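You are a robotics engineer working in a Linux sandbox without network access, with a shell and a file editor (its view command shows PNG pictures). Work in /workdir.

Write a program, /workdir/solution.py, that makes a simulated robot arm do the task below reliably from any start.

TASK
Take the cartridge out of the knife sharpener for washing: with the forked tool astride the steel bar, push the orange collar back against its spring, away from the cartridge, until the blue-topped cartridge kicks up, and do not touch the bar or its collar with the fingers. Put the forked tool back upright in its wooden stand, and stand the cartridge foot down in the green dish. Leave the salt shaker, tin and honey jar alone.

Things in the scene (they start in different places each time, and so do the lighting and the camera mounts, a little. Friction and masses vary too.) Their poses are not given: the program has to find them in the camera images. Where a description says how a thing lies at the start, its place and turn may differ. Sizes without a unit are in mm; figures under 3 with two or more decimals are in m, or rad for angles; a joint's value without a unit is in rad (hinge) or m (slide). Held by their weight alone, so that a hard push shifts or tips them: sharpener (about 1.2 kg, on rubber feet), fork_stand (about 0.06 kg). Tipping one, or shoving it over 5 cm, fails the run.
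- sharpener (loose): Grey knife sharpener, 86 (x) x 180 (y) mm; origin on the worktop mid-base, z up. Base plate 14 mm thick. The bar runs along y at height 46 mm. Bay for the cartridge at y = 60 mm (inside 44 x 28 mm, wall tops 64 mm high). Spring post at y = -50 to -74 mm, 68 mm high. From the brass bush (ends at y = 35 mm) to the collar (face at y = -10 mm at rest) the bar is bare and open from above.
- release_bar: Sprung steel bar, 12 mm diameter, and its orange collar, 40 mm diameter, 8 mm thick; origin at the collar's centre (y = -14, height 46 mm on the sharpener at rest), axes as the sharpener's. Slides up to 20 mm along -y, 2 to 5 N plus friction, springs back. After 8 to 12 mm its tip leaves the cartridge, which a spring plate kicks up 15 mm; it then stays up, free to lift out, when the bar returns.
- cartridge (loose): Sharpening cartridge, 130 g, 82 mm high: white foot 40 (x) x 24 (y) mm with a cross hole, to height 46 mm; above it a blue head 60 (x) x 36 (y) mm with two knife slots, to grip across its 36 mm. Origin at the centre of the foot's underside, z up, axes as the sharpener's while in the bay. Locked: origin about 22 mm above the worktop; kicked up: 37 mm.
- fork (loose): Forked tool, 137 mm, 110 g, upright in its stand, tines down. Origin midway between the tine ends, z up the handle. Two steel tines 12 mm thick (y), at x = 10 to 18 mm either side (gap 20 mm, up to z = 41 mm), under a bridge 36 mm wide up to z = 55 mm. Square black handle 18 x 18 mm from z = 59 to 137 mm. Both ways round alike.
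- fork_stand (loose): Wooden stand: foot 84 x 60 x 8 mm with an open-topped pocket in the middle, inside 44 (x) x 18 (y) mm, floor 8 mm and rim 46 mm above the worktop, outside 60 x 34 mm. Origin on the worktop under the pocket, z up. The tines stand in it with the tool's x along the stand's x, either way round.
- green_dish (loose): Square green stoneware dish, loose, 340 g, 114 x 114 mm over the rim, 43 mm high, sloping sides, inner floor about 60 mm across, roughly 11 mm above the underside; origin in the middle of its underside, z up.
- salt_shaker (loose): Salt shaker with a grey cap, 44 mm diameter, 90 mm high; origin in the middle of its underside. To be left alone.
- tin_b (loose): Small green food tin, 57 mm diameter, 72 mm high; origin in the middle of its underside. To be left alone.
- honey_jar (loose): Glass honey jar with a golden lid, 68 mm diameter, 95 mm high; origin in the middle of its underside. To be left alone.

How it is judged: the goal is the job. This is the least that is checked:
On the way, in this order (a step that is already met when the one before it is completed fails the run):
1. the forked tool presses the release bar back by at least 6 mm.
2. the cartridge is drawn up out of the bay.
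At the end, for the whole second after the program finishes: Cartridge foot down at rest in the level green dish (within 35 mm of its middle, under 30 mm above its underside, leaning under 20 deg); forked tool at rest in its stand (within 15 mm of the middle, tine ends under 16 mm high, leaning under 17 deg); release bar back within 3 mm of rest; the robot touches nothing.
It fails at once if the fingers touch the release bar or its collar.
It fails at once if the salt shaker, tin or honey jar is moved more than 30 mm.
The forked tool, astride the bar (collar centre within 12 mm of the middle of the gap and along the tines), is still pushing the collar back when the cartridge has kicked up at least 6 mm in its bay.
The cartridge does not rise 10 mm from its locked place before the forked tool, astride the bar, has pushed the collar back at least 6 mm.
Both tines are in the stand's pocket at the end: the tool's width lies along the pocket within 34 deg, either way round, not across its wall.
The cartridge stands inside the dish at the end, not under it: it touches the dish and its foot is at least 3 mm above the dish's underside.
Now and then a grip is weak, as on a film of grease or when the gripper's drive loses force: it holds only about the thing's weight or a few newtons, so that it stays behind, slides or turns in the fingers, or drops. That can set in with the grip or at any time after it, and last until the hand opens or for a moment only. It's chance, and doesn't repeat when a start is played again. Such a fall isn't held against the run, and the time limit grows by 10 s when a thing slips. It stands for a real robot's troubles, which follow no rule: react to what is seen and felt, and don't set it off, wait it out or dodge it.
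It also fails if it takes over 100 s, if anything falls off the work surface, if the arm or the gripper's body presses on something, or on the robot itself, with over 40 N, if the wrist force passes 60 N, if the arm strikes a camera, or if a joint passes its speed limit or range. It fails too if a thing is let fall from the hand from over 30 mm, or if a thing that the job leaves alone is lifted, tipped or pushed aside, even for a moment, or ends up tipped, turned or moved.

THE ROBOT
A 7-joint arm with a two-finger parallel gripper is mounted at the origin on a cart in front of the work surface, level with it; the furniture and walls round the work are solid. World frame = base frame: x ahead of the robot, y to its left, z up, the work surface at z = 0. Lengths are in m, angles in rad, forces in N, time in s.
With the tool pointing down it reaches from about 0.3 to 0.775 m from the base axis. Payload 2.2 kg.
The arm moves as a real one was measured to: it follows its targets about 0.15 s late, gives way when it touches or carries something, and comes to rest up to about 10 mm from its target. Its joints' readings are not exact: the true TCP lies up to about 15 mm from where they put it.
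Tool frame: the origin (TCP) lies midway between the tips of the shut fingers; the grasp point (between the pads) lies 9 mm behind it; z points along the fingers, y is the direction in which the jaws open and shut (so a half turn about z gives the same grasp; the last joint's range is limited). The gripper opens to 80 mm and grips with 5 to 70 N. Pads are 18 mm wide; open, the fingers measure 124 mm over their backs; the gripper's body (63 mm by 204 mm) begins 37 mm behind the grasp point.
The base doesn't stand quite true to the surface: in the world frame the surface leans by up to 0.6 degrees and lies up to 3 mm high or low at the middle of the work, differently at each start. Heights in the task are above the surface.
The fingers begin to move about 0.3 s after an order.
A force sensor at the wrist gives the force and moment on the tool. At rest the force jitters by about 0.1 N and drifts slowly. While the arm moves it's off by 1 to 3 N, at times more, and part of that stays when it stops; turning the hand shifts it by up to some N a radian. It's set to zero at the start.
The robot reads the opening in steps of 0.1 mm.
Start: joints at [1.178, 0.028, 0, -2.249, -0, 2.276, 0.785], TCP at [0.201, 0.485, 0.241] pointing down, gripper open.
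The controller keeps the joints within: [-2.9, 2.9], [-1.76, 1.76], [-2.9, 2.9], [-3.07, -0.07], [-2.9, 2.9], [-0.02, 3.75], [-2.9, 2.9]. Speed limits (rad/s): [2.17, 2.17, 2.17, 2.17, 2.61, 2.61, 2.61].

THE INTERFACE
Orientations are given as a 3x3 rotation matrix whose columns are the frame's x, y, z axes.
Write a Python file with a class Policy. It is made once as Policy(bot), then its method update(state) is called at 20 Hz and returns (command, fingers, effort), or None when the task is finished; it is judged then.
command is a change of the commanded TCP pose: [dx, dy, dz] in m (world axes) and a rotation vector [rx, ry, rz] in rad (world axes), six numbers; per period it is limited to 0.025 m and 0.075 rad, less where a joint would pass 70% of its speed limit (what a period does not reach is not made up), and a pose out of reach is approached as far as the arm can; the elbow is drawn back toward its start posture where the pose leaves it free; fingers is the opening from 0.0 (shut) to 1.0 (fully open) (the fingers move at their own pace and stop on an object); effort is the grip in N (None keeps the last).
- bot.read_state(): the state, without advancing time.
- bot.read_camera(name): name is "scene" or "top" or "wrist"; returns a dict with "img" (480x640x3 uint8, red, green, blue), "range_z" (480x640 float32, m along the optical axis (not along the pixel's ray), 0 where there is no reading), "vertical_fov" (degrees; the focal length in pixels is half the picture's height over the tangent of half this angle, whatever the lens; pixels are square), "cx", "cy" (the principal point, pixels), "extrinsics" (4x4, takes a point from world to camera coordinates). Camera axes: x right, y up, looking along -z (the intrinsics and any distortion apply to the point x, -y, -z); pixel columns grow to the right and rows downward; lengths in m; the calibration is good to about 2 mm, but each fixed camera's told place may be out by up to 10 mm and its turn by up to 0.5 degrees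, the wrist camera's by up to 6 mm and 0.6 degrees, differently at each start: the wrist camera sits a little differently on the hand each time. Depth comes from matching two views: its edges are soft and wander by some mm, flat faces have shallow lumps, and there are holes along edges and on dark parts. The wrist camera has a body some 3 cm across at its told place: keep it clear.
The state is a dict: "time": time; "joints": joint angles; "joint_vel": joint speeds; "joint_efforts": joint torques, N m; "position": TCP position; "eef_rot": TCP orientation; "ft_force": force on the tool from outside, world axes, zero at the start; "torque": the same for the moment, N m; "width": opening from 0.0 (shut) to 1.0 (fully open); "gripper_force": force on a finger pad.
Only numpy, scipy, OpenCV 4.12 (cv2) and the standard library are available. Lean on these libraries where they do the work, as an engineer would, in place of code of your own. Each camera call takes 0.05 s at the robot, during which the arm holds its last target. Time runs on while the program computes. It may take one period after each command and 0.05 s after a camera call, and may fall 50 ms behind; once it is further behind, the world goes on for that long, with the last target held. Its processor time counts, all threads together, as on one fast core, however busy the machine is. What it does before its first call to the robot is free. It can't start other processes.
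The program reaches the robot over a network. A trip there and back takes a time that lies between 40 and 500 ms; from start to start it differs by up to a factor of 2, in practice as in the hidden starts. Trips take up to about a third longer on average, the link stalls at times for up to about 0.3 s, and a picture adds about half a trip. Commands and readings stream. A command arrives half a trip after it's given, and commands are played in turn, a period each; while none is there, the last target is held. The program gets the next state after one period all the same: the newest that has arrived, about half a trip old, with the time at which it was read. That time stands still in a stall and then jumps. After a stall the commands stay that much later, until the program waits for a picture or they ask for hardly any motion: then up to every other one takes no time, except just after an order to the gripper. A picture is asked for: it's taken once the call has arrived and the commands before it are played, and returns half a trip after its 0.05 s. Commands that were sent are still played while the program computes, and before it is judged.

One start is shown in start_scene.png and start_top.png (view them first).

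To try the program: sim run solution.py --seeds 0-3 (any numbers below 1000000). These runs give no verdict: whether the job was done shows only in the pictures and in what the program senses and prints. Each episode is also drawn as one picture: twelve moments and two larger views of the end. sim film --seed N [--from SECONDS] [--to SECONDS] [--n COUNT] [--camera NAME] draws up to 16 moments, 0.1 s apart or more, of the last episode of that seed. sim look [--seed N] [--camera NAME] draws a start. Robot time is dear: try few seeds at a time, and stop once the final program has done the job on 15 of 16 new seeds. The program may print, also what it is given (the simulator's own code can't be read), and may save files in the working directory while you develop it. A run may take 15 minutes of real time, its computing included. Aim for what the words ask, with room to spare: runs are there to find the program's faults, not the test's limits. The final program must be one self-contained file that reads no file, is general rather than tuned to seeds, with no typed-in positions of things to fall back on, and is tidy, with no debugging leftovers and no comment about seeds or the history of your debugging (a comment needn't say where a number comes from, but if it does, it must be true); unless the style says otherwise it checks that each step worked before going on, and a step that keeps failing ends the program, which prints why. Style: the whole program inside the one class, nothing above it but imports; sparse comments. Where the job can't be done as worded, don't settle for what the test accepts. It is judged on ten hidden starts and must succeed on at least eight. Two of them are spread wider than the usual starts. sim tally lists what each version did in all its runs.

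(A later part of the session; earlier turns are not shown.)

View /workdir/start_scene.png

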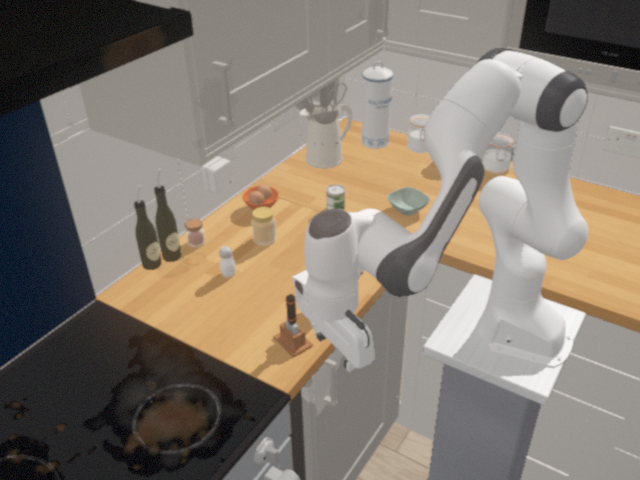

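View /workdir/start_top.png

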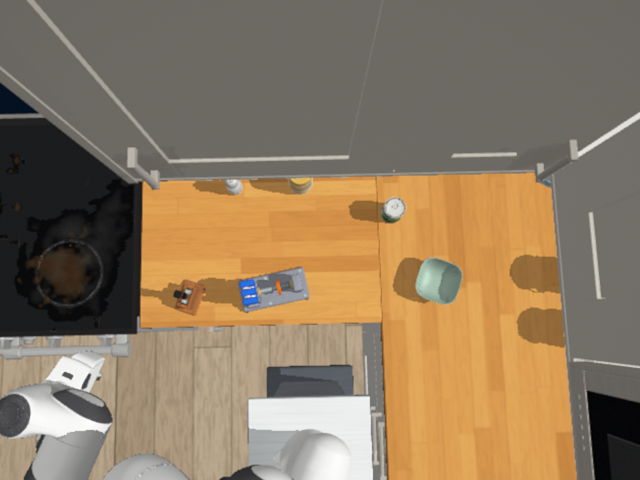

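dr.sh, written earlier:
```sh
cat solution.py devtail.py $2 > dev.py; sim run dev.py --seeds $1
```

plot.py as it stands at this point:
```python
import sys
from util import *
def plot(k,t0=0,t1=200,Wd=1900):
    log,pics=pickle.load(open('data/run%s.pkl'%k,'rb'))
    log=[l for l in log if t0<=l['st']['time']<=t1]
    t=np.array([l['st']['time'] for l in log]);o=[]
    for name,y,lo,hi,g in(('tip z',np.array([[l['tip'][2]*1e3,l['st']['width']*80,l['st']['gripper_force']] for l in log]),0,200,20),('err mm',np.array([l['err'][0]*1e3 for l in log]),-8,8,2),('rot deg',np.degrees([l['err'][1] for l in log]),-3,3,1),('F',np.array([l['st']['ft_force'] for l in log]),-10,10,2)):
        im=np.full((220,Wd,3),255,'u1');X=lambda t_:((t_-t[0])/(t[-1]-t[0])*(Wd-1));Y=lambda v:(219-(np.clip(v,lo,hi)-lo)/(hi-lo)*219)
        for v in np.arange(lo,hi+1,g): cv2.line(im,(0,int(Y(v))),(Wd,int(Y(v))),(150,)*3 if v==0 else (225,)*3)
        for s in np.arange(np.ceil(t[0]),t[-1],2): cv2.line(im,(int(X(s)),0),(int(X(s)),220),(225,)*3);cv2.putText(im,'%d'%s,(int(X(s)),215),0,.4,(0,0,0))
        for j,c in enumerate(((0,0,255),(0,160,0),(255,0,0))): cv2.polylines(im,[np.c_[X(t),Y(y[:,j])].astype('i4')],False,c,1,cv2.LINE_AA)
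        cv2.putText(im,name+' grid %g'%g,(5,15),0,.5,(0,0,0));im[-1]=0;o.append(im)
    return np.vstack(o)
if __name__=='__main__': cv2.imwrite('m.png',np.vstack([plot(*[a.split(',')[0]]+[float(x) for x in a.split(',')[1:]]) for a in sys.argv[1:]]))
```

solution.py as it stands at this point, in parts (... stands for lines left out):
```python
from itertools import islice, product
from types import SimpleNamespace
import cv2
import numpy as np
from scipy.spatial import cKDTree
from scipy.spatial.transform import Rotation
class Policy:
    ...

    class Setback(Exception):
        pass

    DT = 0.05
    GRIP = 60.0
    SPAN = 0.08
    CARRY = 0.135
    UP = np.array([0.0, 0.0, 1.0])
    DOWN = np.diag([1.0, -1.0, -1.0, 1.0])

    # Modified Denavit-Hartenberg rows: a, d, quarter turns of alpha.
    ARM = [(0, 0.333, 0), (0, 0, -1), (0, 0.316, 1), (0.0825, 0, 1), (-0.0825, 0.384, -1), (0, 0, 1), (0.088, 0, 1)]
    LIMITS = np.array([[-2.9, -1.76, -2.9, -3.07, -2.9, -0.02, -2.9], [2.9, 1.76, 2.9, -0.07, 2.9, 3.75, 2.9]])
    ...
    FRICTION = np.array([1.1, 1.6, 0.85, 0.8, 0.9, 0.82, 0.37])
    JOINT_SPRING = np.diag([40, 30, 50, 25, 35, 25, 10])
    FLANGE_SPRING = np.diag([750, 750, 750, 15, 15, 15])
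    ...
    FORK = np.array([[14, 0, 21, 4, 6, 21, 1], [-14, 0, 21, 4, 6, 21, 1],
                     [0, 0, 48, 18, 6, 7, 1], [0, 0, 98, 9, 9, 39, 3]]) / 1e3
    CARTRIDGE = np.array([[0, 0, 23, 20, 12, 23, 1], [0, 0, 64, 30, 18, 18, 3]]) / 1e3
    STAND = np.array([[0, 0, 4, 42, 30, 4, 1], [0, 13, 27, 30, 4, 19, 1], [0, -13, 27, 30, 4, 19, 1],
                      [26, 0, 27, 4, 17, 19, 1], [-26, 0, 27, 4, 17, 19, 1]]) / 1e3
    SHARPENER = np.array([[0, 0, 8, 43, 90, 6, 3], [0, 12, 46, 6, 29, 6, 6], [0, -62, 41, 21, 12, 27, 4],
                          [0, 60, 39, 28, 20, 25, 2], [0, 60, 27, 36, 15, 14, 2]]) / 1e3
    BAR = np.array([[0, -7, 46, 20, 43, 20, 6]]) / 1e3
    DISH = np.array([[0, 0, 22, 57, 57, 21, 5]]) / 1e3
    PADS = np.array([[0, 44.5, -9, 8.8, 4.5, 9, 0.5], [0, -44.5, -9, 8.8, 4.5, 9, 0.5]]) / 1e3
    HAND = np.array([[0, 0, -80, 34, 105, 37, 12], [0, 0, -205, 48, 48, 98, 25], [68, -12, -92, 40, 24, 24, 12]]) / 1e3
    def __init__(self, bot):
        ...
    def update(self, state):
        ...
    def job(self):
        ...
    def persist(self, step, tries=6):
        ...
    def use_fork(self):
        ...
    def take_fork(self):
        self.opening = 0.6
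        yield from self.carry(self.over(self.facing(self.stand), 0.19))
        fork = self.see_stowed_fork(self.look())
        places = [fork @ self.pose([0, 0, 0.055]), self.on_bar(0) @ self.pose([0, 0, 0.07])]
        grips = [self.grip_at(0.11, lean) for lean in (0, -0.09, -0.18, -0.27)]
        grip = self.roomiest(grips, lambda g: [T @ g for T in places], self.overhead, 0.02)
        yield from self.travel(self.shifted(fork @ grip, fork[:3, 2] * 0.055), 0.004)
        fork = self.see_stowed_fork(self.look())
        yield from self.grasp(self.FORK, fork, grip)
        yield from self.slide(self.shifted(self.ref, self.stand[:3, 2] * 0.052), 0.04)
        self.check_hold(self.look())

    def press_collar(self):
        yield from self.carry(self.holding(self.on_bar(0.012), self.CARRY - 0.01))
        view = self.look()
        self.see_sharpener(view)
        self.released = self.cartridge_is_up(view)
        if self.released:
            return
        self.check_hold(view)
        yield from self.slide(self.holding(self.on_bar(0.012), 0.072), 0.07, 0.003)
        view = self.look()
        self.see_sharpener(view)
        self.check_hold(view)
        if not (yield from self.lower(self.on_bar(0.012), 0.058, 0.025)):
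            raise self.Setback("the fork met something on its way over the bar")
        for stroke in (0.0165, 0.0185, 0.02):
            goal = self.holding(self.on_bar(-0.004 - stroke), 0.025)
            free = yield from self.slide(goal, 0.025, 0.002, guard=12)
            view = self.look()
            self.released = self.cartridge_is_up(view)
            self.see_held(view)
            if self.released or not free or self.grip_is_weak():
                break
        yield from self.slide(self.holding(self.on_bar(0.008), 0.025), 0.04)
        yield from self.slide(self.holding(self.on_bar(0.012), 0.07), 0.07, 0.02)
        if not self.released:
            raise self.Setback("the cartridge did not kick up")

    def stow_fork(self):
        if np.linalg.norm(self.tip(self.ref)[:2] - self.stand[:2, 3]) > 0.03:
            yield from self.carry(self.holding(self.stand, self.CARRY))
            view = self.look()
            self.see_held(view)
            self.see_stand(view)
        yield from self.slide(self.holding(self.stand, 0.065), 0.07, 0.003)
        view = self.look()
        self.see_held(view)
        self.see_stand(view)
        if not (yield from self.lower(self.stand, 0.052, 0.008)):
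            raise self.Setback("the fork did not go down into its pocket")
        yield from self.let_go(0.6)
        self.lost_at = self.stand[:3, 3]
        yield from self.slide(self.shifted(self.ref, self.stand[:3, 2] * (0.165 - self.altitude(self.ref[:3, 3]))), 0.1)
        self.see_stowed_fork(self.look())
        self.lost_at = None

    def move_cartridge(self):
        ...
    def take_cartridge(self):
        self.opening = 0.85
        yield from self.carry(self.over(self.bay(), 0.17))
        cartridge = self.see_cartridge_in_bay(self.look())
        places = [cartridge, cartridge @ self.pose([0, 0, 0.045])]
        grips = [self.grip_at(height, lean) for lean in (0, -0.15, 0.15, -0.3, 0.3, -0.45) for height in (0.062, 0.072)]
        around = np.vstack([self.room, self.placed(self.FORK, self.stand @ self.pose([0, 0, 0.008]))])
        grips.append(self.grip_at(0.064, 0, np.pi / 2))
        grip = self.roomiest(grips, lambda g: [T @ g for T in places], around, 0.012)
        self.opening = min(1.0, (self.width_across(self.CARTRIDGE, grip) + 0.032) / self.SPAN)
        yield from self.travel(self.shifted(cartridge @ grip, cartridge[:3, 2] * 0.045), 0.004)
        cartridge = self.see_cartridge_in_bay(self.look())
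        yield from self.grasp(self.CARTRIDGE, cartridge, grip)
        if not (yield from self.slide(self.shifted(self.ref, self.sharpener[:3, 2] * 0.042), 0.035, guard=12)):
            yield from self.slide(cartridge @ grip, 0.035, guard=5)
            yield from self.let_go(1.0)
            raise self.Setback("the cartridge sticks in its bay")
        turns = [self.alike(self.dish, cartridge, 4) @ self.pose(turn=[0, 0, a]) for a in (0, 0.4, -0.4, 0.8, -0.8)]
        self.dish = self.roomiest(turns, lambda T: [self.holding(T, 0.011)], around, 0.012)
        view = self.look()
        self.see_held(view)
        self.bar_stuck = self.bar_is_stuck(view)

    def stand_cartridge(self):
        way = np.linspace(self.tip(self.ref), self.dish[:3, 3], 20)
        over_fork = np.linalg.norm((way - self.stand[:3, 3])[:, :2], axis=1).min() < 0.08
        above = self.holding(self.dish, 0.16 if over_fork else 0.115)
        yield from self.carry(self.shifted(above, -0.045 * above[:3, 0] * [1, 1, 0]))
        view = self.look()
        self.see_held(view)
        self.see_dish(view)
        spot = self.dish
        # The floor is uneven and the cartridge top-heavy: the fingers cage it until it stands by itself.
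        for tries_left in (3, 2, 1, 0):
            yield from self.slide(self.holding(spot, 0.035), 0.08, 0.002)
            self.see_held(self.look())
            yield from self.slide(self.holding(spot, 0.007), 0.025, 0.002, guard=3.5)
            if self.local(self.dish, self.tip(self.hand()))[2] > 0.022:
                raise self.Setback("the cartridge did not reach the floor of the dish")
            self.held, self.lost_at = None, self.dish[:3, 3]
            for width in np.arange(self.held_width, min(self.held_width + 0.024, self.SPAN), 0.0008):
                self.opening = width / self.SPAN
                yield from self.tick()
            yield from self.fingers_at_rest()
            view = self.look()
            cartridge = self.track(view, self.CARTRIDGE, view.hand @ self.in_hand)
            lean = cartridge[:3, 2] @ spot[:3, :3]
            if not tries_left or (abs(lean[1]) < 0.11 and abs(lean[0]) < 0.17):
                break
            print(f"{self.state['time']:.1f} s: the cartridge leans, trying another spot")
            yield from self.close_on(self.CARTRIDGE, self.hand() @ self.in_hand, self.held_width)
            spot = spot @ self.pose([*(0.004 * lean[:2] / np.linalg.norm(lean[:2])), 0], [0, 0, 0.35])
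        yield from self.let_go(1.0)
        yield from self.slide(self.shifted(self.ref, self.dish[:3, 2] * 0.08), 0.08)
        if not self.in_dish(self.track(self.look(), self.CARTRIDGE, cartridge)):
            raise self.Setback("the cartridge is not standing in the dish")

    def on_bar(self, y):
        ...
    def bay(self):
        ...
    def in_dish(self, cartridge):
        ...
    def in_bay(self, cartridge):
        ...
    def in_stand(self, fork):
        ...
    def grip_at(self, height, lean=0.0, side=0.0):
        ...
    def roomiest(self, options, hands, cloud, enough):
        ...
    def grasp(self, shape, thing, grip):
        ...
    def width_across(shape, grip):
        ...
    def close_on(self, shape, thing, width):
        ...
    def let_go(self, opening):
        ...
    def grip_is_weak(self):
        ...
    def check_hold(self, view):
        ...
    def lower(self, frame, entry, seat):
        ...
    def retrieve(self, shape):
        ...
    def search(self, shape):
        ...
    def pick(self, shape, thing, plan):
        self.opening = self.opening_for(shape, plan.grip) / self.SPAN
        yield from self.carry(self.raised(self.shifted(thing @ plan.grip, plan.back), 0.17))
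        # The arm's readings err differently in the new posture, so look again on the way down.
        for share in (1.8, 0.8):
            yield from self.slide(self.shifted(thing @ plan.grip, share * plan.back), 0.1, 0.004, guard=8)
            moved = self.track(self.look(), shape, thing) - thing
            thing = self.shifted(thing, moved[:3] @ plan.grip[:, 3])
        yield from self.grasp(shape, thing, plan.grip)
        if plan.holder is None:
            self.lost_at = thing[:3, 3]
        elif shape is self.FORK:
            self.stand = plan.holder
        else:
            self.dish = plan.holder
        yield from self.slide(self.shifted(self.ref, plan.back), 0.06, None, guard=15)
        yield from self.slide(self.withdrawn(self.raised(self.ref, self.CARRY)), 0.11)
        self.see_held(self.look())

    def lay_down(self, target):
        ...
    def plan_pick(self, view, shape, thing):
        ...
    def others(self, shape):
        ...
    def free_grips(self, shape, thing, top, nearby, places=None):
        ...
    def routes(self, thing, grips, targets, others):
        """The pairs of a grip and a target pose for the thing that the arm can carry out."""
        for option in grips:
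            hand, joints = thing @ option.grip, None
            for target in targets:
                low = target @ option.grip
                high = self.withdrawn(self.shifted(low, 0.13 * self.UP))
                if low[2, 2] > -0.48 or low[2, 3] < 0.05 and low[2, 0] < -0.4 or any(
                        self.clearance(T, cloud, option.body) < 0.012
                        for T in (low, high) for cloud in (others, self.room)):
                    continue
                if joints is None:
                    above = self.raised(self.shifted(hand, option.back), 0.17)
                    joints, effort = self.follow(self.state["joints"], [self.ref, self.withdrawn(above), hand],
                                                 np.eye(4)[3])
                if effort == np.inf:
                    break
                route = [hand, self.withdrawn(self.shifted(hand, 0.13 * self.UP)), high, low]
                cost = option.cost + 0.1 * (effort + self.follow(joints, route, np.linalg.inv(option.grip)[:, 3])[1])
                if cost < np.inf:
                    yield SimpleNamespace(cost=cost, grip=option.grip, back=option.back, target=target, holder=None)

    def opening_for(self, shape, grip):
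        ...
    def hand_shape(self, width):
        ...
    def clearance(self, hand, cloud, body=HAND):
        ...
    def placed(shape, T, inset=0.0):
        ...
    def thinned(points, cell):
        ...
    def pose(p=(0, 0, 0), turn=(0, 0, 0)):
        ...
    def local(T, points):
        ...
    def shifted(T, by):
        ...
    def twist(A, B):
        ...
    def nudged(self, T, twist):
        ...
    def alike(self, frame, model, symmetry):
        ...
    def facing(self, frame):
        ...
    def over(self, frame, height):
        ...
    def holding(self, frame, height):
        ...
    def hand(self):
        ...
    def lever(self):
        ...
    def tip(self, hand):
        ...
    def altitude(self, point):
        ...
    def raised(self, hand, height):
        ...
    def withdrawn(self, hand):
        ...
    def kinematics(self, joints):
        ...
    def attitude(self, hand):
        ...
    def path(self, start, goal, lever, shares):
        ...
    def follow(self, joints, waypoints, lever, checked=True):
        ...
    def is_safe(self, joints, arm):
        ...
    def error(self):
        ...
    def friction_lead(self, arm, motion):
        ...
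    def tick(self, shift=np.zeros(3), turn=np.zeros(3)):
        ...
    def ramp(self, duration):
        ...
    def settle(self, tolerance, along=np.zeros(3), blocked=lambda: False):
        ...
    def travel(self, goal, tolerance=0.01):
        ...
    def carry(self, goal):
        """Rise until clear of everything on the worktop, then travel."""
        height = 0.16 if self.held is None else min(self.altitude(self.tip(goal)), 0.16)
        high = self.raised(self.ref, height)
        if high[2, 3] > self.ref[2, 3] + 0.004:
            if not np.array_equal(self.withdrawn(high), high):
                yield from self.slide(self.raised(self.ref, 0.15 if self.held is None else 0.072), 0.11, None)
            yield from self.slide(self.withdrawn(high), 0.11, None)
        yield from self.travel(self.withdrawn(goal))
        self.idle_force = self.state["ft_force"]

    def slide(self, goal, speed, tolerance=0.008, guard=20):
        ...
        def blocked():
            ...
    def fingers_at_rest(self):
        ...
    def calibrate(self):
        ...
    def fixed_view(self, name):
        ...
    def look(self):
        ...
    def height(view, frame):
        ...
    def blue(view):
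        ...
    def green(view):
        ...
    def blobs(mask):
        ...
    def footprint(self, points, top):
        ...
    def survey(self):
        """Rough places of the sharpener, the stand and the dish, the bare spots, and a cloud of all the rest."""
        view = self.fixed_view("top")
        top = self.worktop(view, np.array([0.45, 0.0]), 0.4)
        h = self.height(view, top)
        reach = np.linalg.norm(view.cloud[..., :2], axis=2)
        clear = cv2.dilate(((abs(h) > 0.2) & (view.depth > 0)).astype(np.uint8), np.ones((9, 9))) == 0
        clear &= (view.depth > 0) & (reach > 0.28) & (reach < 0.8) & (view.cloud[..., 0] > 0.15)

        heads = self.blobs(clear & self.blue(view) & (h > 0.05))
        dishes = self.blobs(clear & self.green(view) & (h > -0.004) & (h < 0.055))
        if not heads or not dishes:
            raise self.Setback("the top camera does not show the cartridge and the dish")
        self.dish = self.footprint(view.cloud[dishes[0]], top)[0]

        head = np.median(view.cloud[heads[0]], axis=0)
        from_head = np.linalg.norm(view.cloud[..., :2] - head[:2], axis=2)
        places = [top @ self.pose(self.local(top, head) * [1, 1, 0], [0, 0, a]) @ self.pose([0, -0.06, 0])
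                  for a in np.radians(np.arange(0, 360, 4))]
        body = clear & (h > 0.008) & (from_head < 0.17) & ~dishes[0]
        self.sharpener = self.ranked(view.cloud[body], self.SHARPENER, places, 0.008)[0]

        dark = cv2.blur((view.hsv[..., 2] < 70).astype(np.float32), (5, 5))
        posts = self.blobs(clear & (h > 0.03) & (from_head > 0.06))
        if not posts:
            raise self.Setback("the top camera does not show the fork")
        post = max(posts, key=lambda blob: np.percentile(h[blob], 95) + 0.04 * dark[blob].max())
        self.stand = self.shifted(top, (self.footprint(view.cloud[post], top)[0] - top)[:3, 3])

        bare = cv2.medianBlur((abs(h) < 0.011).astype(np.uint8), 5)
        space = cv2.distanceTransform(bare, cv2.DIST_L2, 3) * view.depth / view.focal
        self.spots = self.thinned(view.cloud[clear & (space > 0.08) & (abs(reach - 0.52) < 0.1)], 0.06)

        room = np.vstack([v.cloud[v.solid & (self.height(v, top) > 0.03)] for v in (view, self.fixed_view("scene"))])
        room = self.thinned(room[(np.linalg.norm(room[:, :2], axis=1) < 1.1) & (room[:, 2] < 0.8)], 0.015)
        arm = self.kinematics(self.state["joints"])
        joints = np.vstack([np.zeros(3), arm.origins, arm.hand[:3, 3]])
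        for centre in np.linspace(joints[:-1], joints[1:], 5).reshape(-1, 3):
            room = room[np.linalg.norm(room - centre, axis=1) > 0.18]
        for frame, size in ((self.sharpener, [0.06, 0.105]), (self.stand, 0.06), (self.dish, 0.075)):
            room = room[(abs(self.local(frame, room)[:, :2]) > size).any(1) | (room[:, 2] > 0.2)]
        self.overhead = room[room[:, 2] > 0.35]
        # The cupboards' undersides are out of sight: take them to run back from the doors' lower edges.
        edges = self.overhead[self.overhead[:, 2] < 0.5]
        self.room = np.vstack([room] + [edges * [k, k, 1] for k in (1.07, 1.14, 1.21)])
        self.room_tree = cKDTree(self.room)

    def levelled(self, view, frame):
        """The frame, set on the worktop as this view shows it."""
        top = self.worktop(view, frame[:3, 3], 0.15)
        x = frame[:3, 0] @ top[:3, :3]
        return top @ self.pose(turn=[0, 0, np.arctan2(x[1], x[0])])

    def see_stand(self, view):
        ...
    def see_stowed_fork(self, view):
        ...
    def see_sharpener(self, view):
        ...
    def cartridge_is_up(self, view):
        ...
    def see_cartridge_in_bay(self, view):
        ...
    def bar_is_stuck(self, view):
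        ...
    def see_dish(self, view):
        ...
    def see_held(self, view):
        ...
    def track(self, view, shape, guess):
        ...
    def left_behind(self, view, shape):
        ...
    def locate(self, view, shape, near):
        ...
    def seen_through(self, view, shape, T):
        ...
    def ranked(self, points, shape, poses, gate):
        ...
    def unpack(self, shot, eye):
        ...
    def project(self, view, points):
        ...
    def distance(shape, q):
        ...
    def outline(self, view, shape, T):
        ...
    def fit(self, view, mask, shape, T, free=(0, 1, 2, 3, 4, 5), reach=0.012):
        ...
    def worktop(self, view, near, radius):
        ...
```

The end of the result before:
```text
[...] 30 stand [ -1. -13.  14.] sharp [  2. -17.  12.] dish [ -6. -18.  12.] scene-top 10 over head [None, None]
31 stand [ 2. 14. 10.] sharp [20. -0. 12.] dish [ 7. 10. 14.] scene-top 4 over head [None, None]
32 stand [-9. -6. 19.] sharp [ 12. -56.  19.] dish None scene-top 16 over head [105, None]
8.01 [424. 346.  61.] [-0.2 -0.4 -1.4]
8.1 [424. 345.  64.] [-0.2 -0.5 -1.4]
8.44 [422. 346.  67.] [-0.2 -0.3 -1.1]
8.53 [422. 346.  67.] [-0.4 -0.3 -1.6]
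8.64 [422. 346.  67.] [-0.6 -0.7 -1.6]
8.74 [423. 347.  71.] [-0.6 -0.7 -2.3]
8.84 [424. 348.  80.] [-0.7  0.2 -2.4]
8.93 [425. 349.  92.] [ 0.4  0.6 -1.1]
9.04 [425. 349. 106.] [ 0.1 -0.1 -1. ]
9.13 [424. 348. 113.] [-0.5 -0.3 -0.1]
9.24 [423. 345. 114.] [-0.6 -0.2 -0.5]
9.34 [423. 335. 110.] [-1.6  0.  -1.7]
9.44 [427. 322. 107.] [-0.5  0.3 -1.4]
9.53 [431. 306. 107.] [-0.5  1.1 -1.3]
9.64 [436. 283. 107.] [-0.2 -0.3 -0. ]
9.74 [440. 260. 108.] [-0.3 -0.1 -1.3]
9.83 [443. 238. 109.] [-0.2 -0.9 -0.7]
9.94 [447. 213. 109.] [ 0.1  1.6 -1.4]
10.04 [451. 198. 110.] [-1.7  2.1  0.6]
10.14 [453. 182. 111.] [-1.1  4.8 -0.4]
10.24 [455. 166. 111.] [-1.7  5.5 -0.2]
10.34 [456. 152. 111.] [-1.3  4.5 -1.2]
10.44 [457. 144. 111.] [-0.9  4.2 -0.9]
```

```bash
cd /workdir && cat > d4.py <<'E'
import pickle,numpy as np,cv2,re
from solution import Policy
np.set_printoptions(suppress=True,linewidth=200)
for k in list(range(10,33)):
  try: log,pics=pickle.load(open('data/run%d.pkl'%k,'rb'))
  except Exception: continue
  class B:
    def read_camera(s,n): return [q['shot'] for q in pics if q['name']==n][0]
  p=Policy(B());p.state=pics[0]['state'];p.survey()
  first=lambda n:[T for q in pics for m,T in q['fits'] if m==n]
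  if not first('SHARPENER') or not first('STAND'): continue
  p.stand,p.sharpener=p.facing(first('STAND')[0]),first('SHARPENER')[0]
  fork=p.stand@p.pose([0,0,.008])
  places = [fork @ p.pose([0, 0, 0.055]), p.on_bar(0) @ p.pose([0, 0, 0.07])]
  grips = [p.grip_at(0.11, lean) for lean in (0, -0.09, -0.18, -0.27)]
  g = p.roomiest(grips, lambda g: [T @ g for T in places], p.overhead, 0.02)
  p.in_hand=np.linalg.inv(g);p.held=p.FORK
  def f(T): return '%4.0f/%3.0f'%(min(999,p.clearance(T,p.overhead)*1e3),np.linalg.norm((p.withdrawn(T)-T)[:3,3])*1e3)
  b=p.on_bar(.012);ang=np.degrees(np.arctan2(b[1,3],b[0,3])-np.arctan2(b[1,0],b[0,0]))
  print(k,'bar',b[:2,3].round(2),'ang %4.0f'%ang,*[f(p.holding(b,h)) for h in (.072,.125,.135,.15)],'| stand',p.stand[:2,3].round(2),*[f(p.holding(p.stand,h)) for h in (.065,.135,.15)],'| free',f(p.over(p.stand,.18)),f(p.over(p.bay(),.18)),'edge',p.overhead[:,2].min().round(2))
E
python3 d4.py
```

```text
10 bar [0.42 0.12] ang   24  999/  0  999/  0  999/  0  999/  0 | stand [0.57 0.34]   35/ 20   22/ 50   20/ 50 | free  -10/ 90  124/  0 edge 0.35
11 bar [ 0.54 -0.01] ang  -14   35/ 10   33/ 20   33/ 20   33/ 20 | stand [ 0.48 -0.24]   89/  0   83/  0   83/  0 | free   87/  0   44/ 10 edge 0.35
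15 bar [0.53 0.05] ang   17   42/ 10   40/ 10   40/ 10   40/ 10 | stand [ 0.37 -0.3 ]  119/  0  112/  0  101/  0 | free  117/  0   31/ 20 edge 0.35
16 bar [ 0.56 -0.05] ang    3   27/ 20   22/ 30   21/ 30   20/ 30 | stand [0.45 0.3 ]  999/  0  120/  0  118/  0 | free  108/  0   -0/ 50 edge 0.35
19 bar [ 0.48 -0.08] ang    7   74/  0   71/  0   71/  0   71/  0 | stand [0.54 0.18]   26/ 30   24/ 30   24/ 30 | free   24/ 30   67/  0 edge 0.35
20 bar [0.55 0.04] ang    8   65/  0   56/  0   54/  0   40/ 30 | stand [0.58 0.34]   38/ 10   26/ 30   23/ 70 | free   -8/ 80   14/ 40 edge 0.35
21 bar [ 0.56 -0.01] ang    3   33/ 20   27/ 20   26/ 20   25/ 30 | stand [ 0.41 -0.3 ]  135/  0  130/  0  119/  0 | free  124/  0    3/ 50 edge 0.35
22 bar [ 0.46 -0.01] ang   14  101/  0  101/  0  101/  0   89/  0 | stand [ 0.4  -0.21]  999/  0  999/  0  999/  0 | free  999/  0   88/  0 edge 0.35
23 bar [ 0.55 -0.09] ang  -12   31/ 20   26/ 20   26/ 20   24/ 30 | stand [0.57 0.22]   26/ 30   -0/ 50   -2/ 50 | free   -0/ 60   11/ 40 edge 0.35
24 bar [ 0.5  -0.06] ang    9   69/  0   69/  0   69/  0   69/  0 | stand [0.55 0.35]   22/ 30   18/ 50   18/ 50 | free   22/ 30   55/  0 edge 0.35
25 bar [ 0.46 -0.1 ] ang  -18  109/  0  109/  0  109/  0  103/  0 | stand [0.54 0.37]   32/ 20   32/ 20   32/ 20 | free   32/ 20  117/  0 edge 0.35
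26 bar [ 0.44 -0.1 ] ang  -28  172/  0  152/  0  149/  0  147/  0 | stand [0.56 0.3 ]   41/ 10   19/ 40   18/ 40 | free   18/ 50  130/  0 edge 0.35
27 bar [0.55 0.03] ang   20   20/ 30   19/ 30   19/ 30   19/ 30 | stand [ 0.33 -0.28]  150/  0  136/  0  136/  0 | free  145/  0    7/ 40 edge 0.35
28 bar [0.44 0.03] ang   10  159/  0  158/  0  158/  0  158/  0 | stand [0.54 0.26]   30/ 30    5/ 50    5/ 50 | free   20/ 40  134/  0 edge 0.35
29 bar [ 0.47 -0.  ] ang   13   98/  0   98/  0   98/  0   87/  0 | stand [0.54 0.2 ]   26/ 30   21/ 30   21/ 30 | free   25/ 30   88/  0 edge 0.35
30 bar [0.45 0.06] ang    5  999/  0  195/  0  191/  0  187/  0 | stand [ 0.44 -0.28]  163/  0  145/  0  144/  0 | free  160/  0  156/  0 edge 0.35
31 bar [ 0.55 -0.1 ] ang    7   19/ 30   19/ 30   19/ 30   19/ 30 | stand [ 0.47 -0.29]   93/  0   90/  0   90/  0 | free   91/  0    6/ 40 edge 0.35
32 bar [0.47 0.08] ang    4  102/  0  101/  0  101/  0   91/  0 | stand [0.43 0.35]  999/  0  999/  0  999/  0 | free  999/  0  103/  0 edge 0.35
```

```bash
cd /workdir && cp solution.py v16.py && python3 - <<'E'
s=open('solution.py').read()
def r(a,b,n=1):
    global s
    assert s.count(a)==n,a
    s=s.replace(a,b)
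r("CARRY = 0.135","CARRY = 0.15")
r("""        yield from self.carry(self.over(self.facing(self.stand), 0.19))
        fork = self.see_stowed_fork(self.look())
""","""        yield from self.carry(self.over(self.facing(self.stand), 0.2))
        view = self.look()
        self.register(view)
        self.see_stand(view)
        fork = self.facing(self.stand) @ self.pose([0, 0, 0.008])
""")
r("self.CARRY - 0.01))","self.CARRY))")
r("self.over(self.bay(), 0.17)","self.over(self.bay(), 0.175)")
r("0.16 if over_fork else 0.115","0.175 if over_fork else 0.125")
r("height = 0.16 if self.held is None else min(self.altitude(self.tip(goal)), 0.16)","height = 0.175 if self.held is None else min(self.altitude(self.tip(goal)), 0.175)")
r("0.13 * self.UP","0.14 * self.UP",2)
r("""    def levelled(self, view, frame):
""","""    def register(self, view):
        \"\"\"The fixed cameras and the arm disagree about heights: move the survey to the worktop this view shows.\"\"\"
        rise = (self.levelled(view, self.stand) - self.stand)[2, 3] * self.UP
        self.sharpener, self.stand, self.dish = (self.shifted(T, rise) for T in (self.sharpener, self.stand, self.dish))
        self.room = self.room + (self.room[:, 2:] < 0.3) * rise
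        self.room_tree = cKDTree(self.room)

    def levelled(self, view, frame):
""")
r("""for k in (1.07, 1.14, 1.21)])
        self.room_tree = cKDTree(self.room)
""","""for k in (1.07, 1.14, 1.21)])
""")
open('solution.py','w').write(s)
E
awk 'length>120' solution.py; bash dr.sh 302; cat > d5.py <<'E'
import pickle,sys,numpy as np
from solution import Policy
p=Policy(None)
for k in sys.argv[1:]:
  log,pics=pickle.load(open('data/run%s.pkl'%k,'rb'))
  al=lambda n:[(q['t'],T) for q in pics for m,T in q['fits'] if m==n]
  sh=al('SHARPENER');st=al('STAND')
  print(k,'sharpener drift',(np.ptp([T[:2,3] for _,T in sh],axis=0)*1e3).round(1))
  # clearance of everything that moves to everything that stands, during free travel
  S,D=sh[0][1],st[-1][1]
  tfork=st[-1][0]
  head=np.array([[0,.06,.1,.03,.018,.019,.003]]);c1=c2=9
  for l in log:
    s=l['st'];H=p.pose(s['position']);H[:3,:3]=s['eef_rot'];tip=l['tip']-l['err'][0]
    if l['held'] and s['time']<tfork and tip[2]-S[2,3]>.1:
        c1=min(c1,p.distance(head,p.local(S,tip+np.array([[0,0,0],[.018,0,0],[-.018,0,0]])))[0].min()-.006)
    if s['time']>tfork:
        c2=min(c2,p.clearance(H,p.placed(p.FORK,D@p.pose([0,0,.008])),p.hand_shape(s['width']*.08)))
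  print('  tines to raised head %.0f mm, hand to stowed fork %.0f mm'%(c1*1e3,c2*1e3))
E
python3 d5.py 33 25 28; cat data/run33.txt | cut -c1-150 | head -32
```

```text
seed 302: ran (50.48 s, 1.46 s of it while the program computed)
  peaks (forces smoothed over 0.04 s; joint_speed as a share of its limit): {'wrist_N': 7.36, 'joint_speed': 0.4}
  printed:
    run 33
    Done at 48.8 s
seed 302 drawn, picture: /workdir/pics/film_55_302.png
1 run
33 sharpener drift [1.7 5.1]
  tines to raised head 21 mm, hand to stowed fork 25 mm
25 sharpener drift [2.  3.5]
  tines to raised head -16 mm, hand to stowed fork 13 mm
28 sharpener drift [2.  4.1]
  tines to raised head -3 mm, hand to stowed fork 13 mm
  0.0 PADS [-5.3, 0.6, -0.2, 0.0, 0.0, 0.0]
  2.7 travel 2.7s tip [433. 349. 187.] err [-2.4  1.   3.5] [ 0.2  0.1 -0.6] q [ 0.89  0.21 -0.21 -2.18  0.05  2.39  1.42]
  2.7   pic 3 STAND [426.0, 344.8, 5.9, 0.3, -1.7, -16.2]
  4.0 travel 1.2s tip [421. 345. 170.] err [-0.5  0.9  2.4] [ 0.6 -0.2  0.2] q [ 0.87  0.2  -0.18 -2.25  0.02  2.46  1.75]
  4.0   pic 4 STAND [425.4, 346.0, 6.2, 0.4, -1.6, -16.5]
  4.0   pic 4 FORK [425.3, 345.8, 14.3, 0.2, -1.7, -16.5] seat [0.1, -0.2, 8.2, -0.2, -0.1, 0.0]
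  5.1 slide 1.1s True tip [422. 346. 127.] err [0.8 1.  3.4] [0.1 0.  0.2] F [-0.3 -0.3 -0.6]
  5.8 slide 0.7s True tip [422. 346. 115.] err [0.1 0.2 1.8] [-0.  -0.1  0.2] F [-0.7 -0.4 -0.4]
  8.1 slide 1.4s True tip [424. 346.  68.] err [0.5 0.4 3.1] [-0. -0.  0.] F [-0.2 -0.3 -1.2]
  8.1   pic 5 FORK [421.6, 344.9, 66.2, -0.2, -1.7, -15.9] moved [-1.5, -0.5, -0.2, -0.3, 0.1, 0.5]
  8.1   in_hand [-1.4, -0.5, -99.1, -0.4, -0.0, 0.6] gf 60.0 w 17.5
  9.2 slide 1.1s True tip [422. 346. 157.] err [-1.5 -1.6 14.3] [-0.2  0.1  0. ] F [-0.2 -0.5 -0.3]
 10.7 travel 1.5s tip [461. 138. 157.] err [0.7 3.2 3. ] [ 0.2 -0.4  0.8] q [ 0.5  -0.12 -0.21 -2.39 -0.03  2.27  1.05]
 10.7   pic 6 SHARPENER [460.5, 130.1, 5.2, -0.6, -1.8, 3.8]
 10.7   pic 6 FORK [459.8, 135.5, 154.1, -0.5, -0.1, 4.1] moved [-0.1, 0.0, 0.3, -0.2, 0.0, 0.5]
 10.7   in_hand [-1.5, -0.5, -98.8, -0.5, 0.0, 1.1] gf 60.0 w 17.5
 12.3 slide 1.6s True tip [458. 143.  77.] err [ 0.2 -0.1  3. ] [0.1 0.2 0.2] F [-0.3 -0.6 -1.9]
 12.3   pic 7 SHARPENER [458.8, 133.2, 5.6, -0.4, -1.7, 3.9]
 12.3   pic 7 FORK [457.8, 143.3, 71.6, -0.4, -2.1, 3.7] moved [0.1, 0.3, -0.3, 0.3, -0.0, 0.2]
 12.3   in_hand [-1.4, -0.2, -99.1, -0.3, -0.0, 1.3] gf 60.0 w 17.5
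 14.9 slide 2.6s True tip [456. 145.  63.] err [-0.1 -0.9  1.4] [-0.1  0.1  0. ] F [-0.5 -0.5 -1.2]
 16.1 slide 1.2s True tip [457. 145.  30.] err [0.7 0.5 0.5] [ 0.1  0.  -0.1] F [-0.6 -0.6 -1.5]
 18.5 slide 2.4s True tip [459. 113.  31.] err [ 0.  -1.9 -0.4] [-0.1  0.  -0.1] F [-0.4  3.8 -0.3]
 18.5   pic 8 FORK [459.5, 114.5, 31.2, -0.3, -1.8, 4.6] moved [0.0, 0.0, 0.2, 0.0, -0.0, 0.7]
 18.5   in_hand [-1.4, -0.2, -99.0, -0.2, -0.0, 2.0] gf 60.1 w 17.5
 19.6 slide 1.2s True tip [458. 141.  30.] err [0.7 3.3 1.6] [ 0.1 -0.2  0.2] F [-0.6  0.3 -1.1]
 20.4 slide 0.8s True tip [456. 146.  75.] err [-2.3  1.   3.6] [0.1 0.1 0.2] F [-0.8 -0.6 -0.4]
 21.1 slide 0.8s True tip [456. 146. 156.] err [-2.4  0.5 15.4] [0.  0.3 0.2] F [-0.2 -0.  -0.7]
 22.9 travel 1.8s tip [421. 346. 156.] err [ 4.3 -5.1  3.9] [-0.6 -0.8 -0.4] q [ 0.52  0.05  0.18 -2.19 -0.01  2.27  1.8 ]
 22.9   pic 9 FORK [419.7, 347.2, 152.3, 0.4, -0.8, -16.7] moved [-0.0, -0.5, 0.2, -0.3, 0.1, -0.2]
 22.9   in_hand [-1.4, -0.6, -98.8, -0.5, 0.0, 1.8] gf 60.0 w 17.5
 22.9   pic 9 STAND [428.5, 344.0, 6.3, 0.2, -1.9, -16.6]
```

```bash
cd /workdir && sim run solution.py --seeds 400-403 | grep -v drawn
```

```text
seed 400: ran (55.28 s, 1.56 s of it while the program computed)
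  peaks (forces smoothed over 0.04 s; joint_speed as a share of its limit): {'wrist_N': 5.17, 'joint_speed': 0.3}
  printed:
    Done at 53.7 s
seed 401: ran (53.14 s, 1.73 s of it while the program computed)
  peaks (forces smoothed over 0.04 s; joint_speed as a share of its limit): {'wrist_N': 4.7, 'joint_speed': 0.32}
  printed:
    Done at 51.6 s
seed 402: ran (52.61 s, 1.73 s of it while the program computed)
  peaks (forces smoothed over 0.04 s; joint_speed as a share of its limit): {'wrist_N': 5.07, 'joint_speed': 0.42}
  printed:
    Done at 51.0 s
seed 403: ran (51.28 s, 1.78 s of it while the program computed)
  peaks (forces smoothed over 0.04 s; joint_speed as a share of its limit): {'wrist_N': 6.88, 'joint_speed': 0.45}
  printed:
    Done at 49.8 s
4 run
```

```bash
cd /workdir && sim run solution.py --seeds 404-407 | grep -v drawn; cat > chk.py <<'E'
import cv2,glob,sys,subprocess,numpy as np
o=[]
for s in sys.argv[1:]:
    f=subprocess.run(f'sim film --seed {s} --from 0 --to 120 --n 4 --camera top',shell=True,capture_output=True,text=True).stdout.split()[-1]
    im=cv2.imread(f);a=im[:450,:600];b=im[450:,600:]
    w=cv2.imread(sorted(glob.glob(f'pics/film_*_{s}.png'))[-1])[780:1010,200:440]
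    z=lambda x:cv2.resize(x[150:305,140:460],None,fx=1.5,fy=1.5,interpolation=cv2.INTER_NEAREST)[:230]
    c=np.hstack([z(b),z(np.clip(cv2.absdiff(a,b).astype(int)*3,0,255).astype('u1')),w]).copy()
    cv2.putText(c,s,(5,25),0,.8,(255,255,255),2);o.append(c)
cv2.imwrite('m.png',np.vstack(o))
E
python3 chk.py $(seq 400 407)
```

View /workdir/m.png

```text
seed 404: ran (60.08 s, 2.07 s of it while the program computed)
  peaks (forces smoothed over 0.04 s; joint_speed as a share of its limit): {'wrist_N': 5.09, 'joint_speed': 0.41}
  printed:
    8.3 s: the thing has slipped out of the fingers
    Done at 58.6 s
seed 405: ran (51.59 s, 2.13 s of it while the program computed)
  peaks (forces smoothed over 0.04 s; joint_speed as a share of its limit): {'wrist_N': 4.65, 'joint_speed': 0.43}
  printed:
    Done at 50.1 s
seed 406: ran (65.19 s, 1.96 s of it while the program computed)
  peaks (forces smoothed over 0.04 s; joint_speed as a share of its limit): {'wrist_N': 4.7, 'joint_speed': 0.29}
  printed:
    8.2 s: the fork has slipped in the fingers
    Done at 63.7 s
seed 407: ran (64.48 s, 1.93 s of it while the program computed)
  peaks (forces smoothed over 0.04 s; joint_speed as a share of its limit): {'wrist_N': 6.34, 'joint_speed': 0.4}
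  printed:
    45.0 s: the fingers have no firm hold
    Done at 62.9 s
4 run
```

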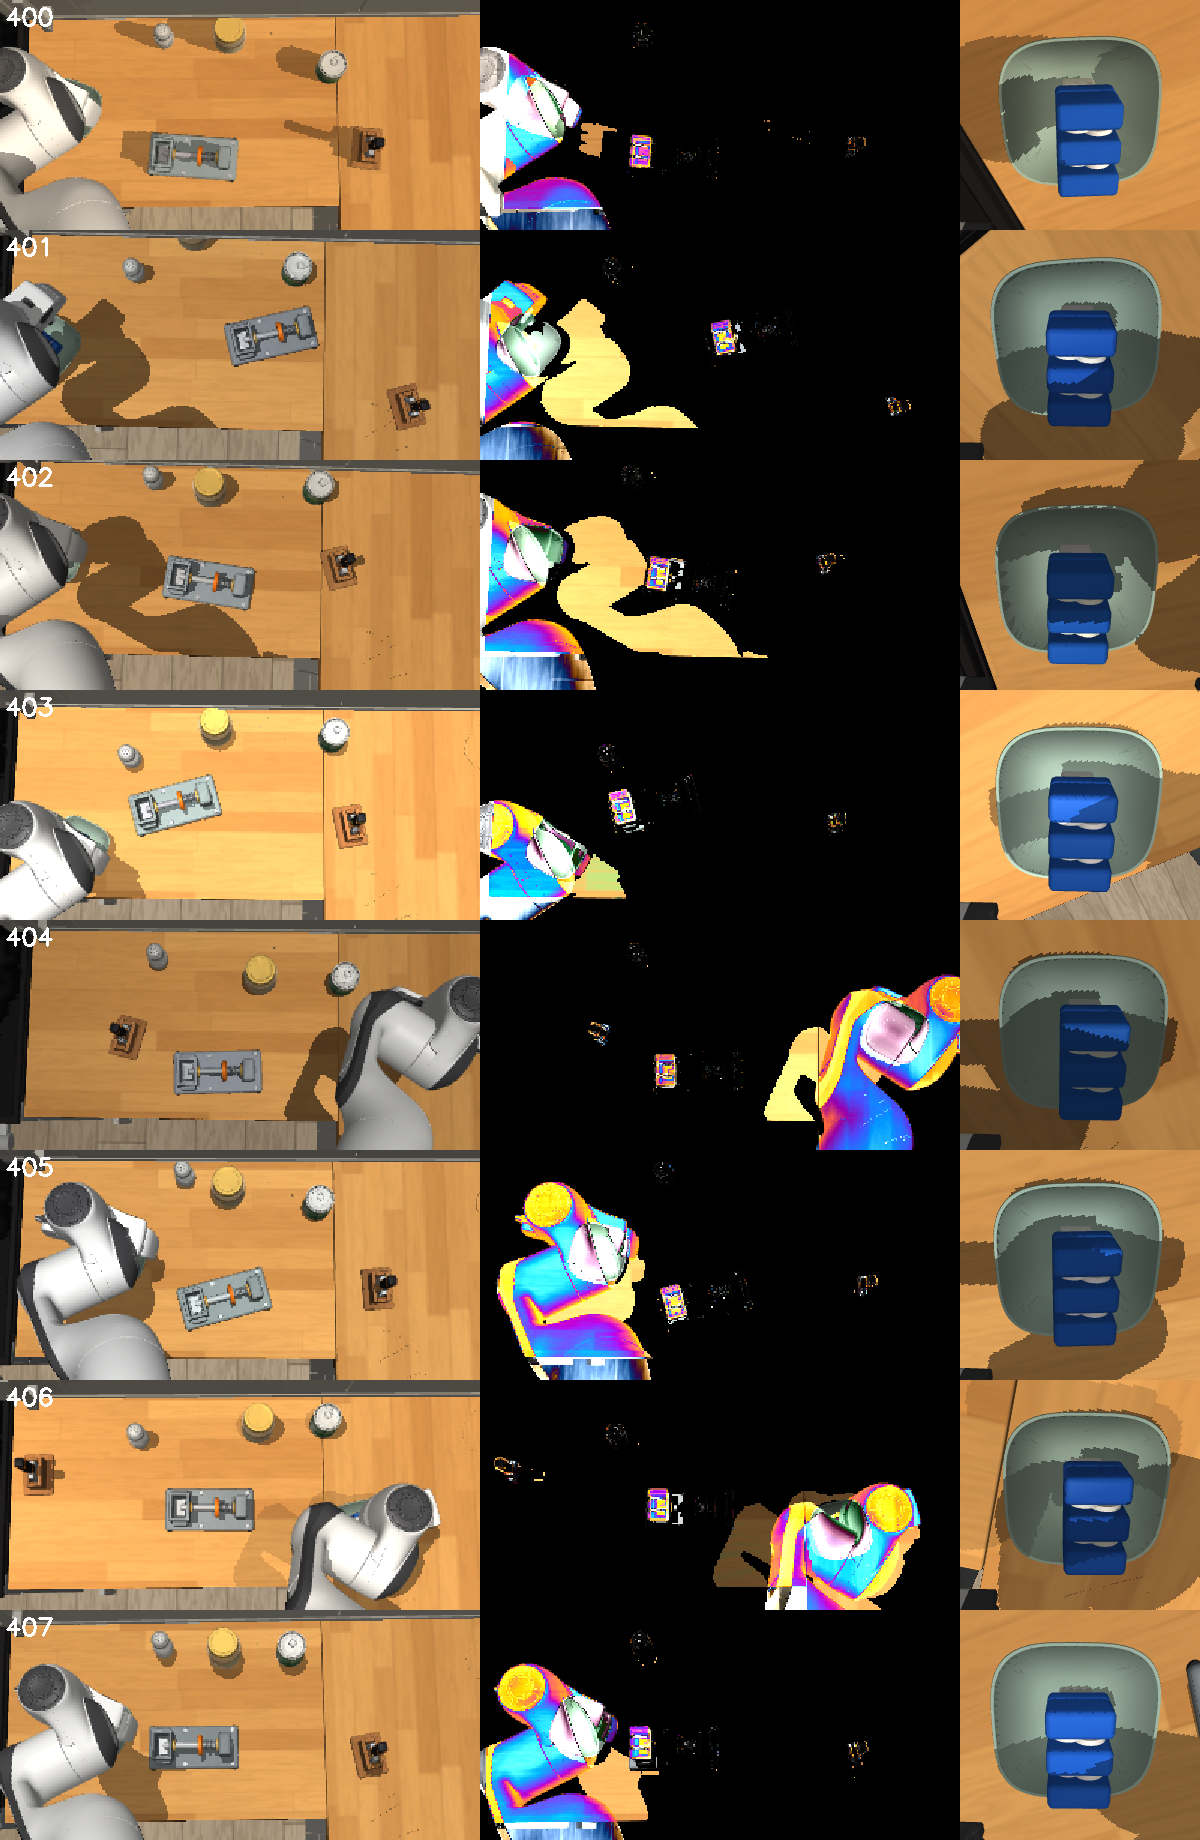

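```bash
cd /workdir && sim run solution.py --seeds 408-411 | grep -v drawn
```

```text
seed 408: ran (51.56 s, 1.43 s of it while the program computed)
  peaks (forces smoothed over 0.04 s; joint_speed as a share of its limit): {'wrist_N': 6.59, 'joint_speed': 0.36}
  printed:
    Done at 50.0 s
seed 409: ran (50.38 s, 1.45 s of it while the program computed)
  peaks (forces smoothed over 0.04 s; joint_speed as a share of its limit): {'wrist_N': 5.12, 'joint_speed': 0.29}
  printed:
    Done at 48.8 s
seed 410: ran (54.73 s, 1.73 s of it while the program computed)
  peaks (forces smoothed over 0.04 s; joint_speed as a share of its limit): {'wrist_N': 4.42, 'joint_speed': 0.27}
  printed:
    Done at 53.2 s
seed 411: ran (52.56 s, 1.93 s of it while the program computed)
  peaks (forces smoothed over 0.04 s; joint_speed as a share of its limit): {'wrist_N': 7.23, 'joint_speed': 0.33}
  printed:
    Done at 51.0 s
4 run
```

```bash
cd /workdir && sim run solution.py --seeds 412-415 | grep -v drawn; python3 chk.py $(seq 408 415); sim tally | tail -5
```

View /workdir/m.png

```text
seed 412: ran (50.58 s, 1.64 s of it while the program computed)
  peaks (forces smoothed over 0.04 s; joint_speed as a share of its limit): {'wrist_N': 5.35, 'joint_speed': 0.23}
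  printed:
    Done at 49.1 s
seed 413: ran (50.87 s, 1.62 s of it while the program computed)
  peaks (forces smoothed over 0.04 s; joint_speed as a share of its limit): {'wrist_N': 4.59, 'joint_speed': 0.36}
  printed:
    Done at 49.3 s
seed 414: ran (52.62 s, 1.64 s of it while the program computed)
  peaks (forces smoothed over 0.04 s; joint_speed as a share of its limit): {'wrist_N': 5.56, 'joint_speed': 0.31}
  printed:
    Done at 51.1 s
seed 415: ran (74.48 s, 1.32 s of it while the program computed)
  peaks (forces smoothed over 0.04 s; joint_speed as a share of its limit): {'wrist_N': 4.7, 'joint_speed': 0.3}
  printed:
    9.3 s: the thing has slipped out of the fingers
    17.9 s: the grip on the fork is weak
    Done at 73.0 s
4 run
version 15, dev.py: 1 runs, on seeds 209; peak wrist force 5 N, highest fall 0 mm, largest shift of a thing to be left alone 0 mm
version 16, solution.py: 4 runs, on seeds 300-303; peak wrist force 36 N, highest fall 0 mm, largest shift of a thing to be left alone 1 mm
version 17, dev.py: 1 runs, on seeds 302; peak wrist force 8 N, highest fall 0 mm, largest shift of a thing to be left alone 0 mm
version 18, dev.py: 1 runs, on seeds 302; peak wrist force 7 N, highest fall 0 mm, largest shift of a thing to be left alone 0 mm
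version 19, solution.py as it stands: 16 runs, on seeds 400-415; peak wrist force 7 N, highest fall 0 mm, largest shift of a thing to be left alone 0 mm
```

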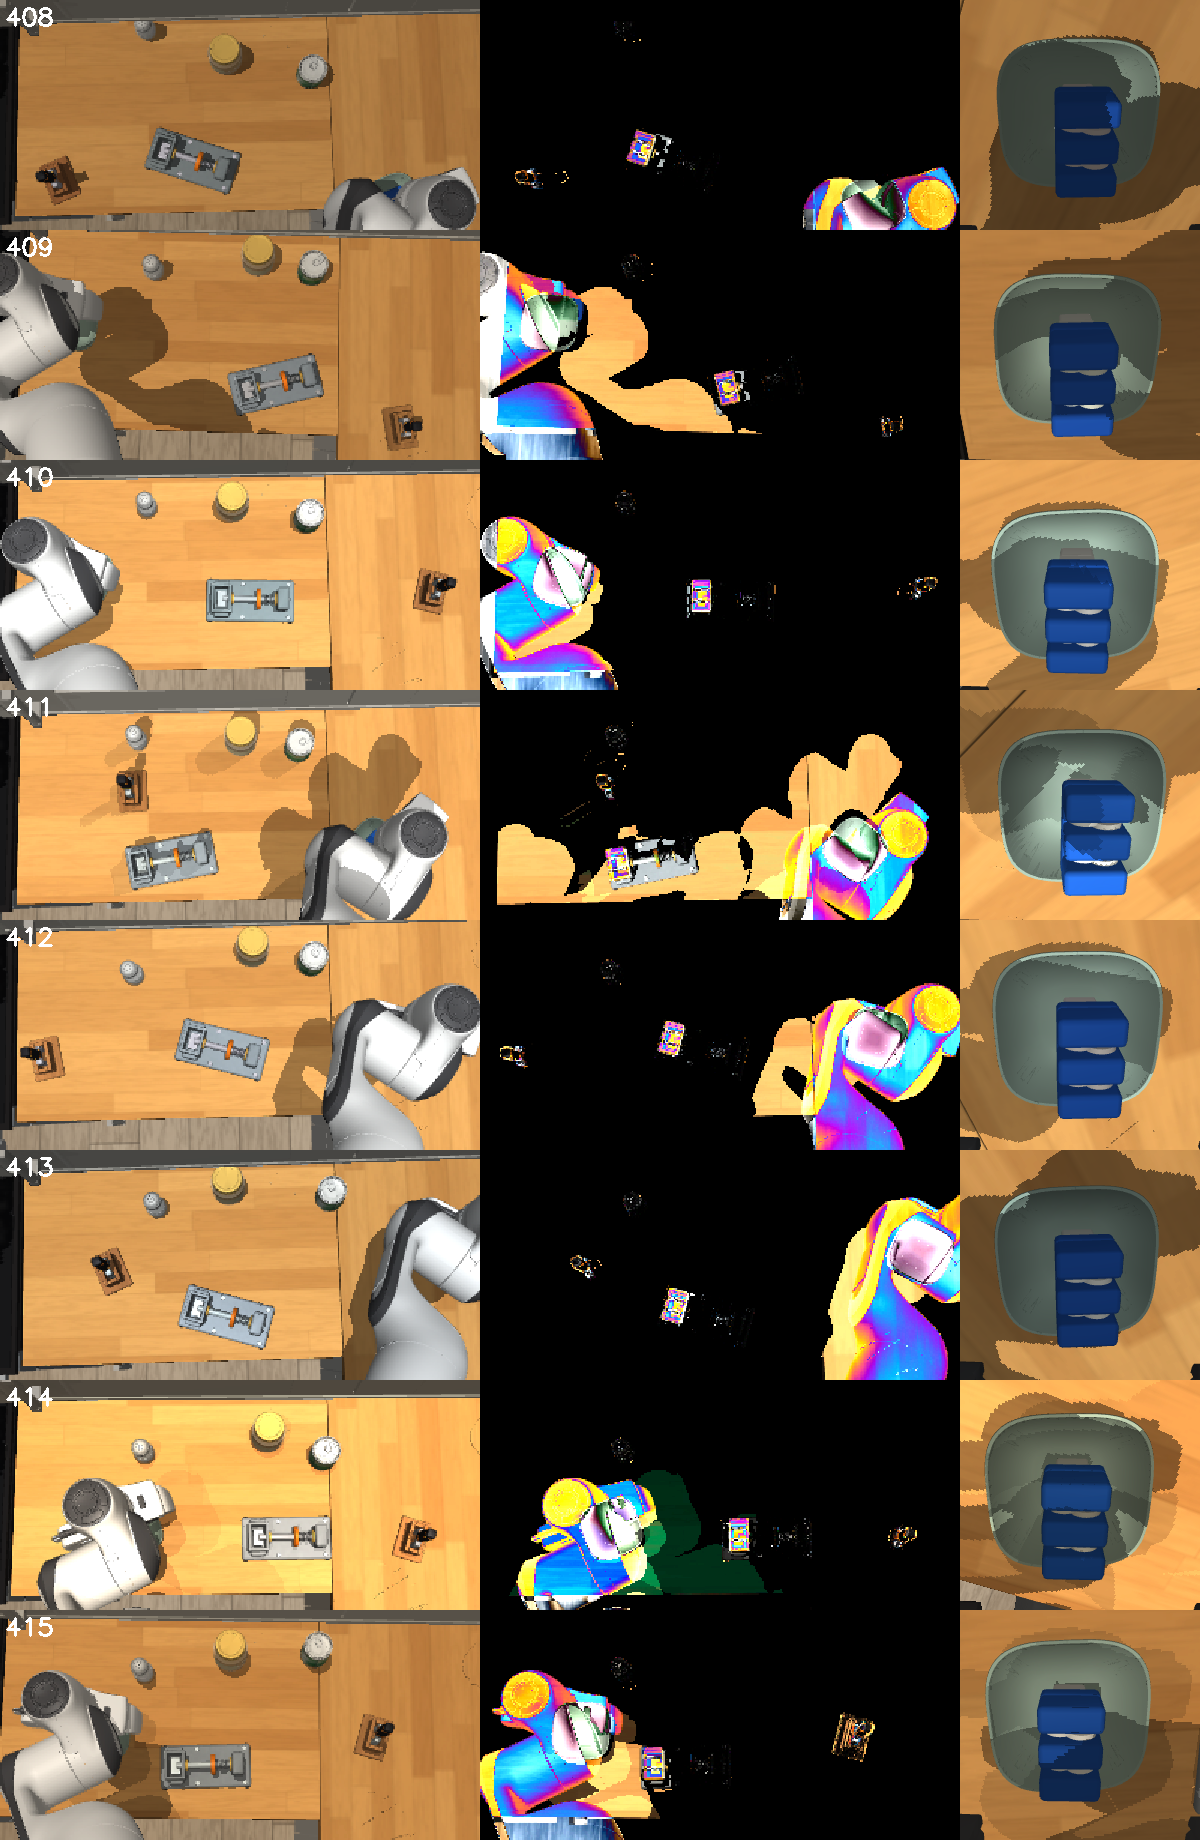

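```bash
cd /workdir && grep -nE "print\(|open\(|seed|#" solution.py; awk 'length>120' solution.py; python3 - <<'E'
import ast,re
s=open('solution.py').read();t=ast.parse(s)
print([type(n).__name__ for n in t.body])
print('unused:',[n.name for n in t.body[-1].body if isinstance(n,ast.FunctionDef) and len(re.findall(r'\b'+n.name+r'\b',s))<2])
E
sim tally | tail -1
```

```text
23:    # Modified Denavit-Hartenberg rows: a, d, quarter turns of alpha.
26:    # Joint friction, and the springs in the joints and at the flange that pull the arm to its target.
31:    # Shapes are unions of rounded boxes: centre, half sizes, edge radius. A thing's last box is the part to grip.
69:            print(f"Giving up: {why}")
72:    # The job
82:        print(f"Done at {self.state['time']:.1f} s")
89:                print(f"{self.state['time']:.1f} s: {why}")
203:        # The floor is uneven and the cartridge top-heavy: the fingers cage it until it stands by itself.
220:            print(f"{self.state['time']:.1f} s: the cartridge leans, trying another spot")
246:    # Gripping
306:    # Picking up what has fallen
343:        # The arm's readings err differently in the new posture, so look again on the way down.
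475:    # Poses
547:    # The arm
603:    # Motion
693:            # Measured from the free-air reading too, so that backing off a contact does not count as one.
717:    # Finding things
766:    def footprint(self, points, top):
784:        self.dish = self.footprint(view.cloud[dishes[0]], top)[0]
798:        self.stand = self.shifted(top, (self.footprint(view.cloud[post], top)[0] - top)[:3, 3])
813:        # The cupboards' undersides are out of sight: take them to run back from the doors' lower edges.
892:            dish, size = self.footprint(view.cloud[blob], top)
984:    # Fitting shapes to pictures
['ImportFrom', 'ImportFrom', 'Import', 'Import', 'ImportFrom', 'ImportFrom', 'ClassDef']
unused: ['__init__', 'update']
version 19, solution.py as it stands: 16 runs, on seeds 400-415; peak wrist force 7 N, highest fall 0 mm, largest shift of a thing to be left alone 0 mm
```

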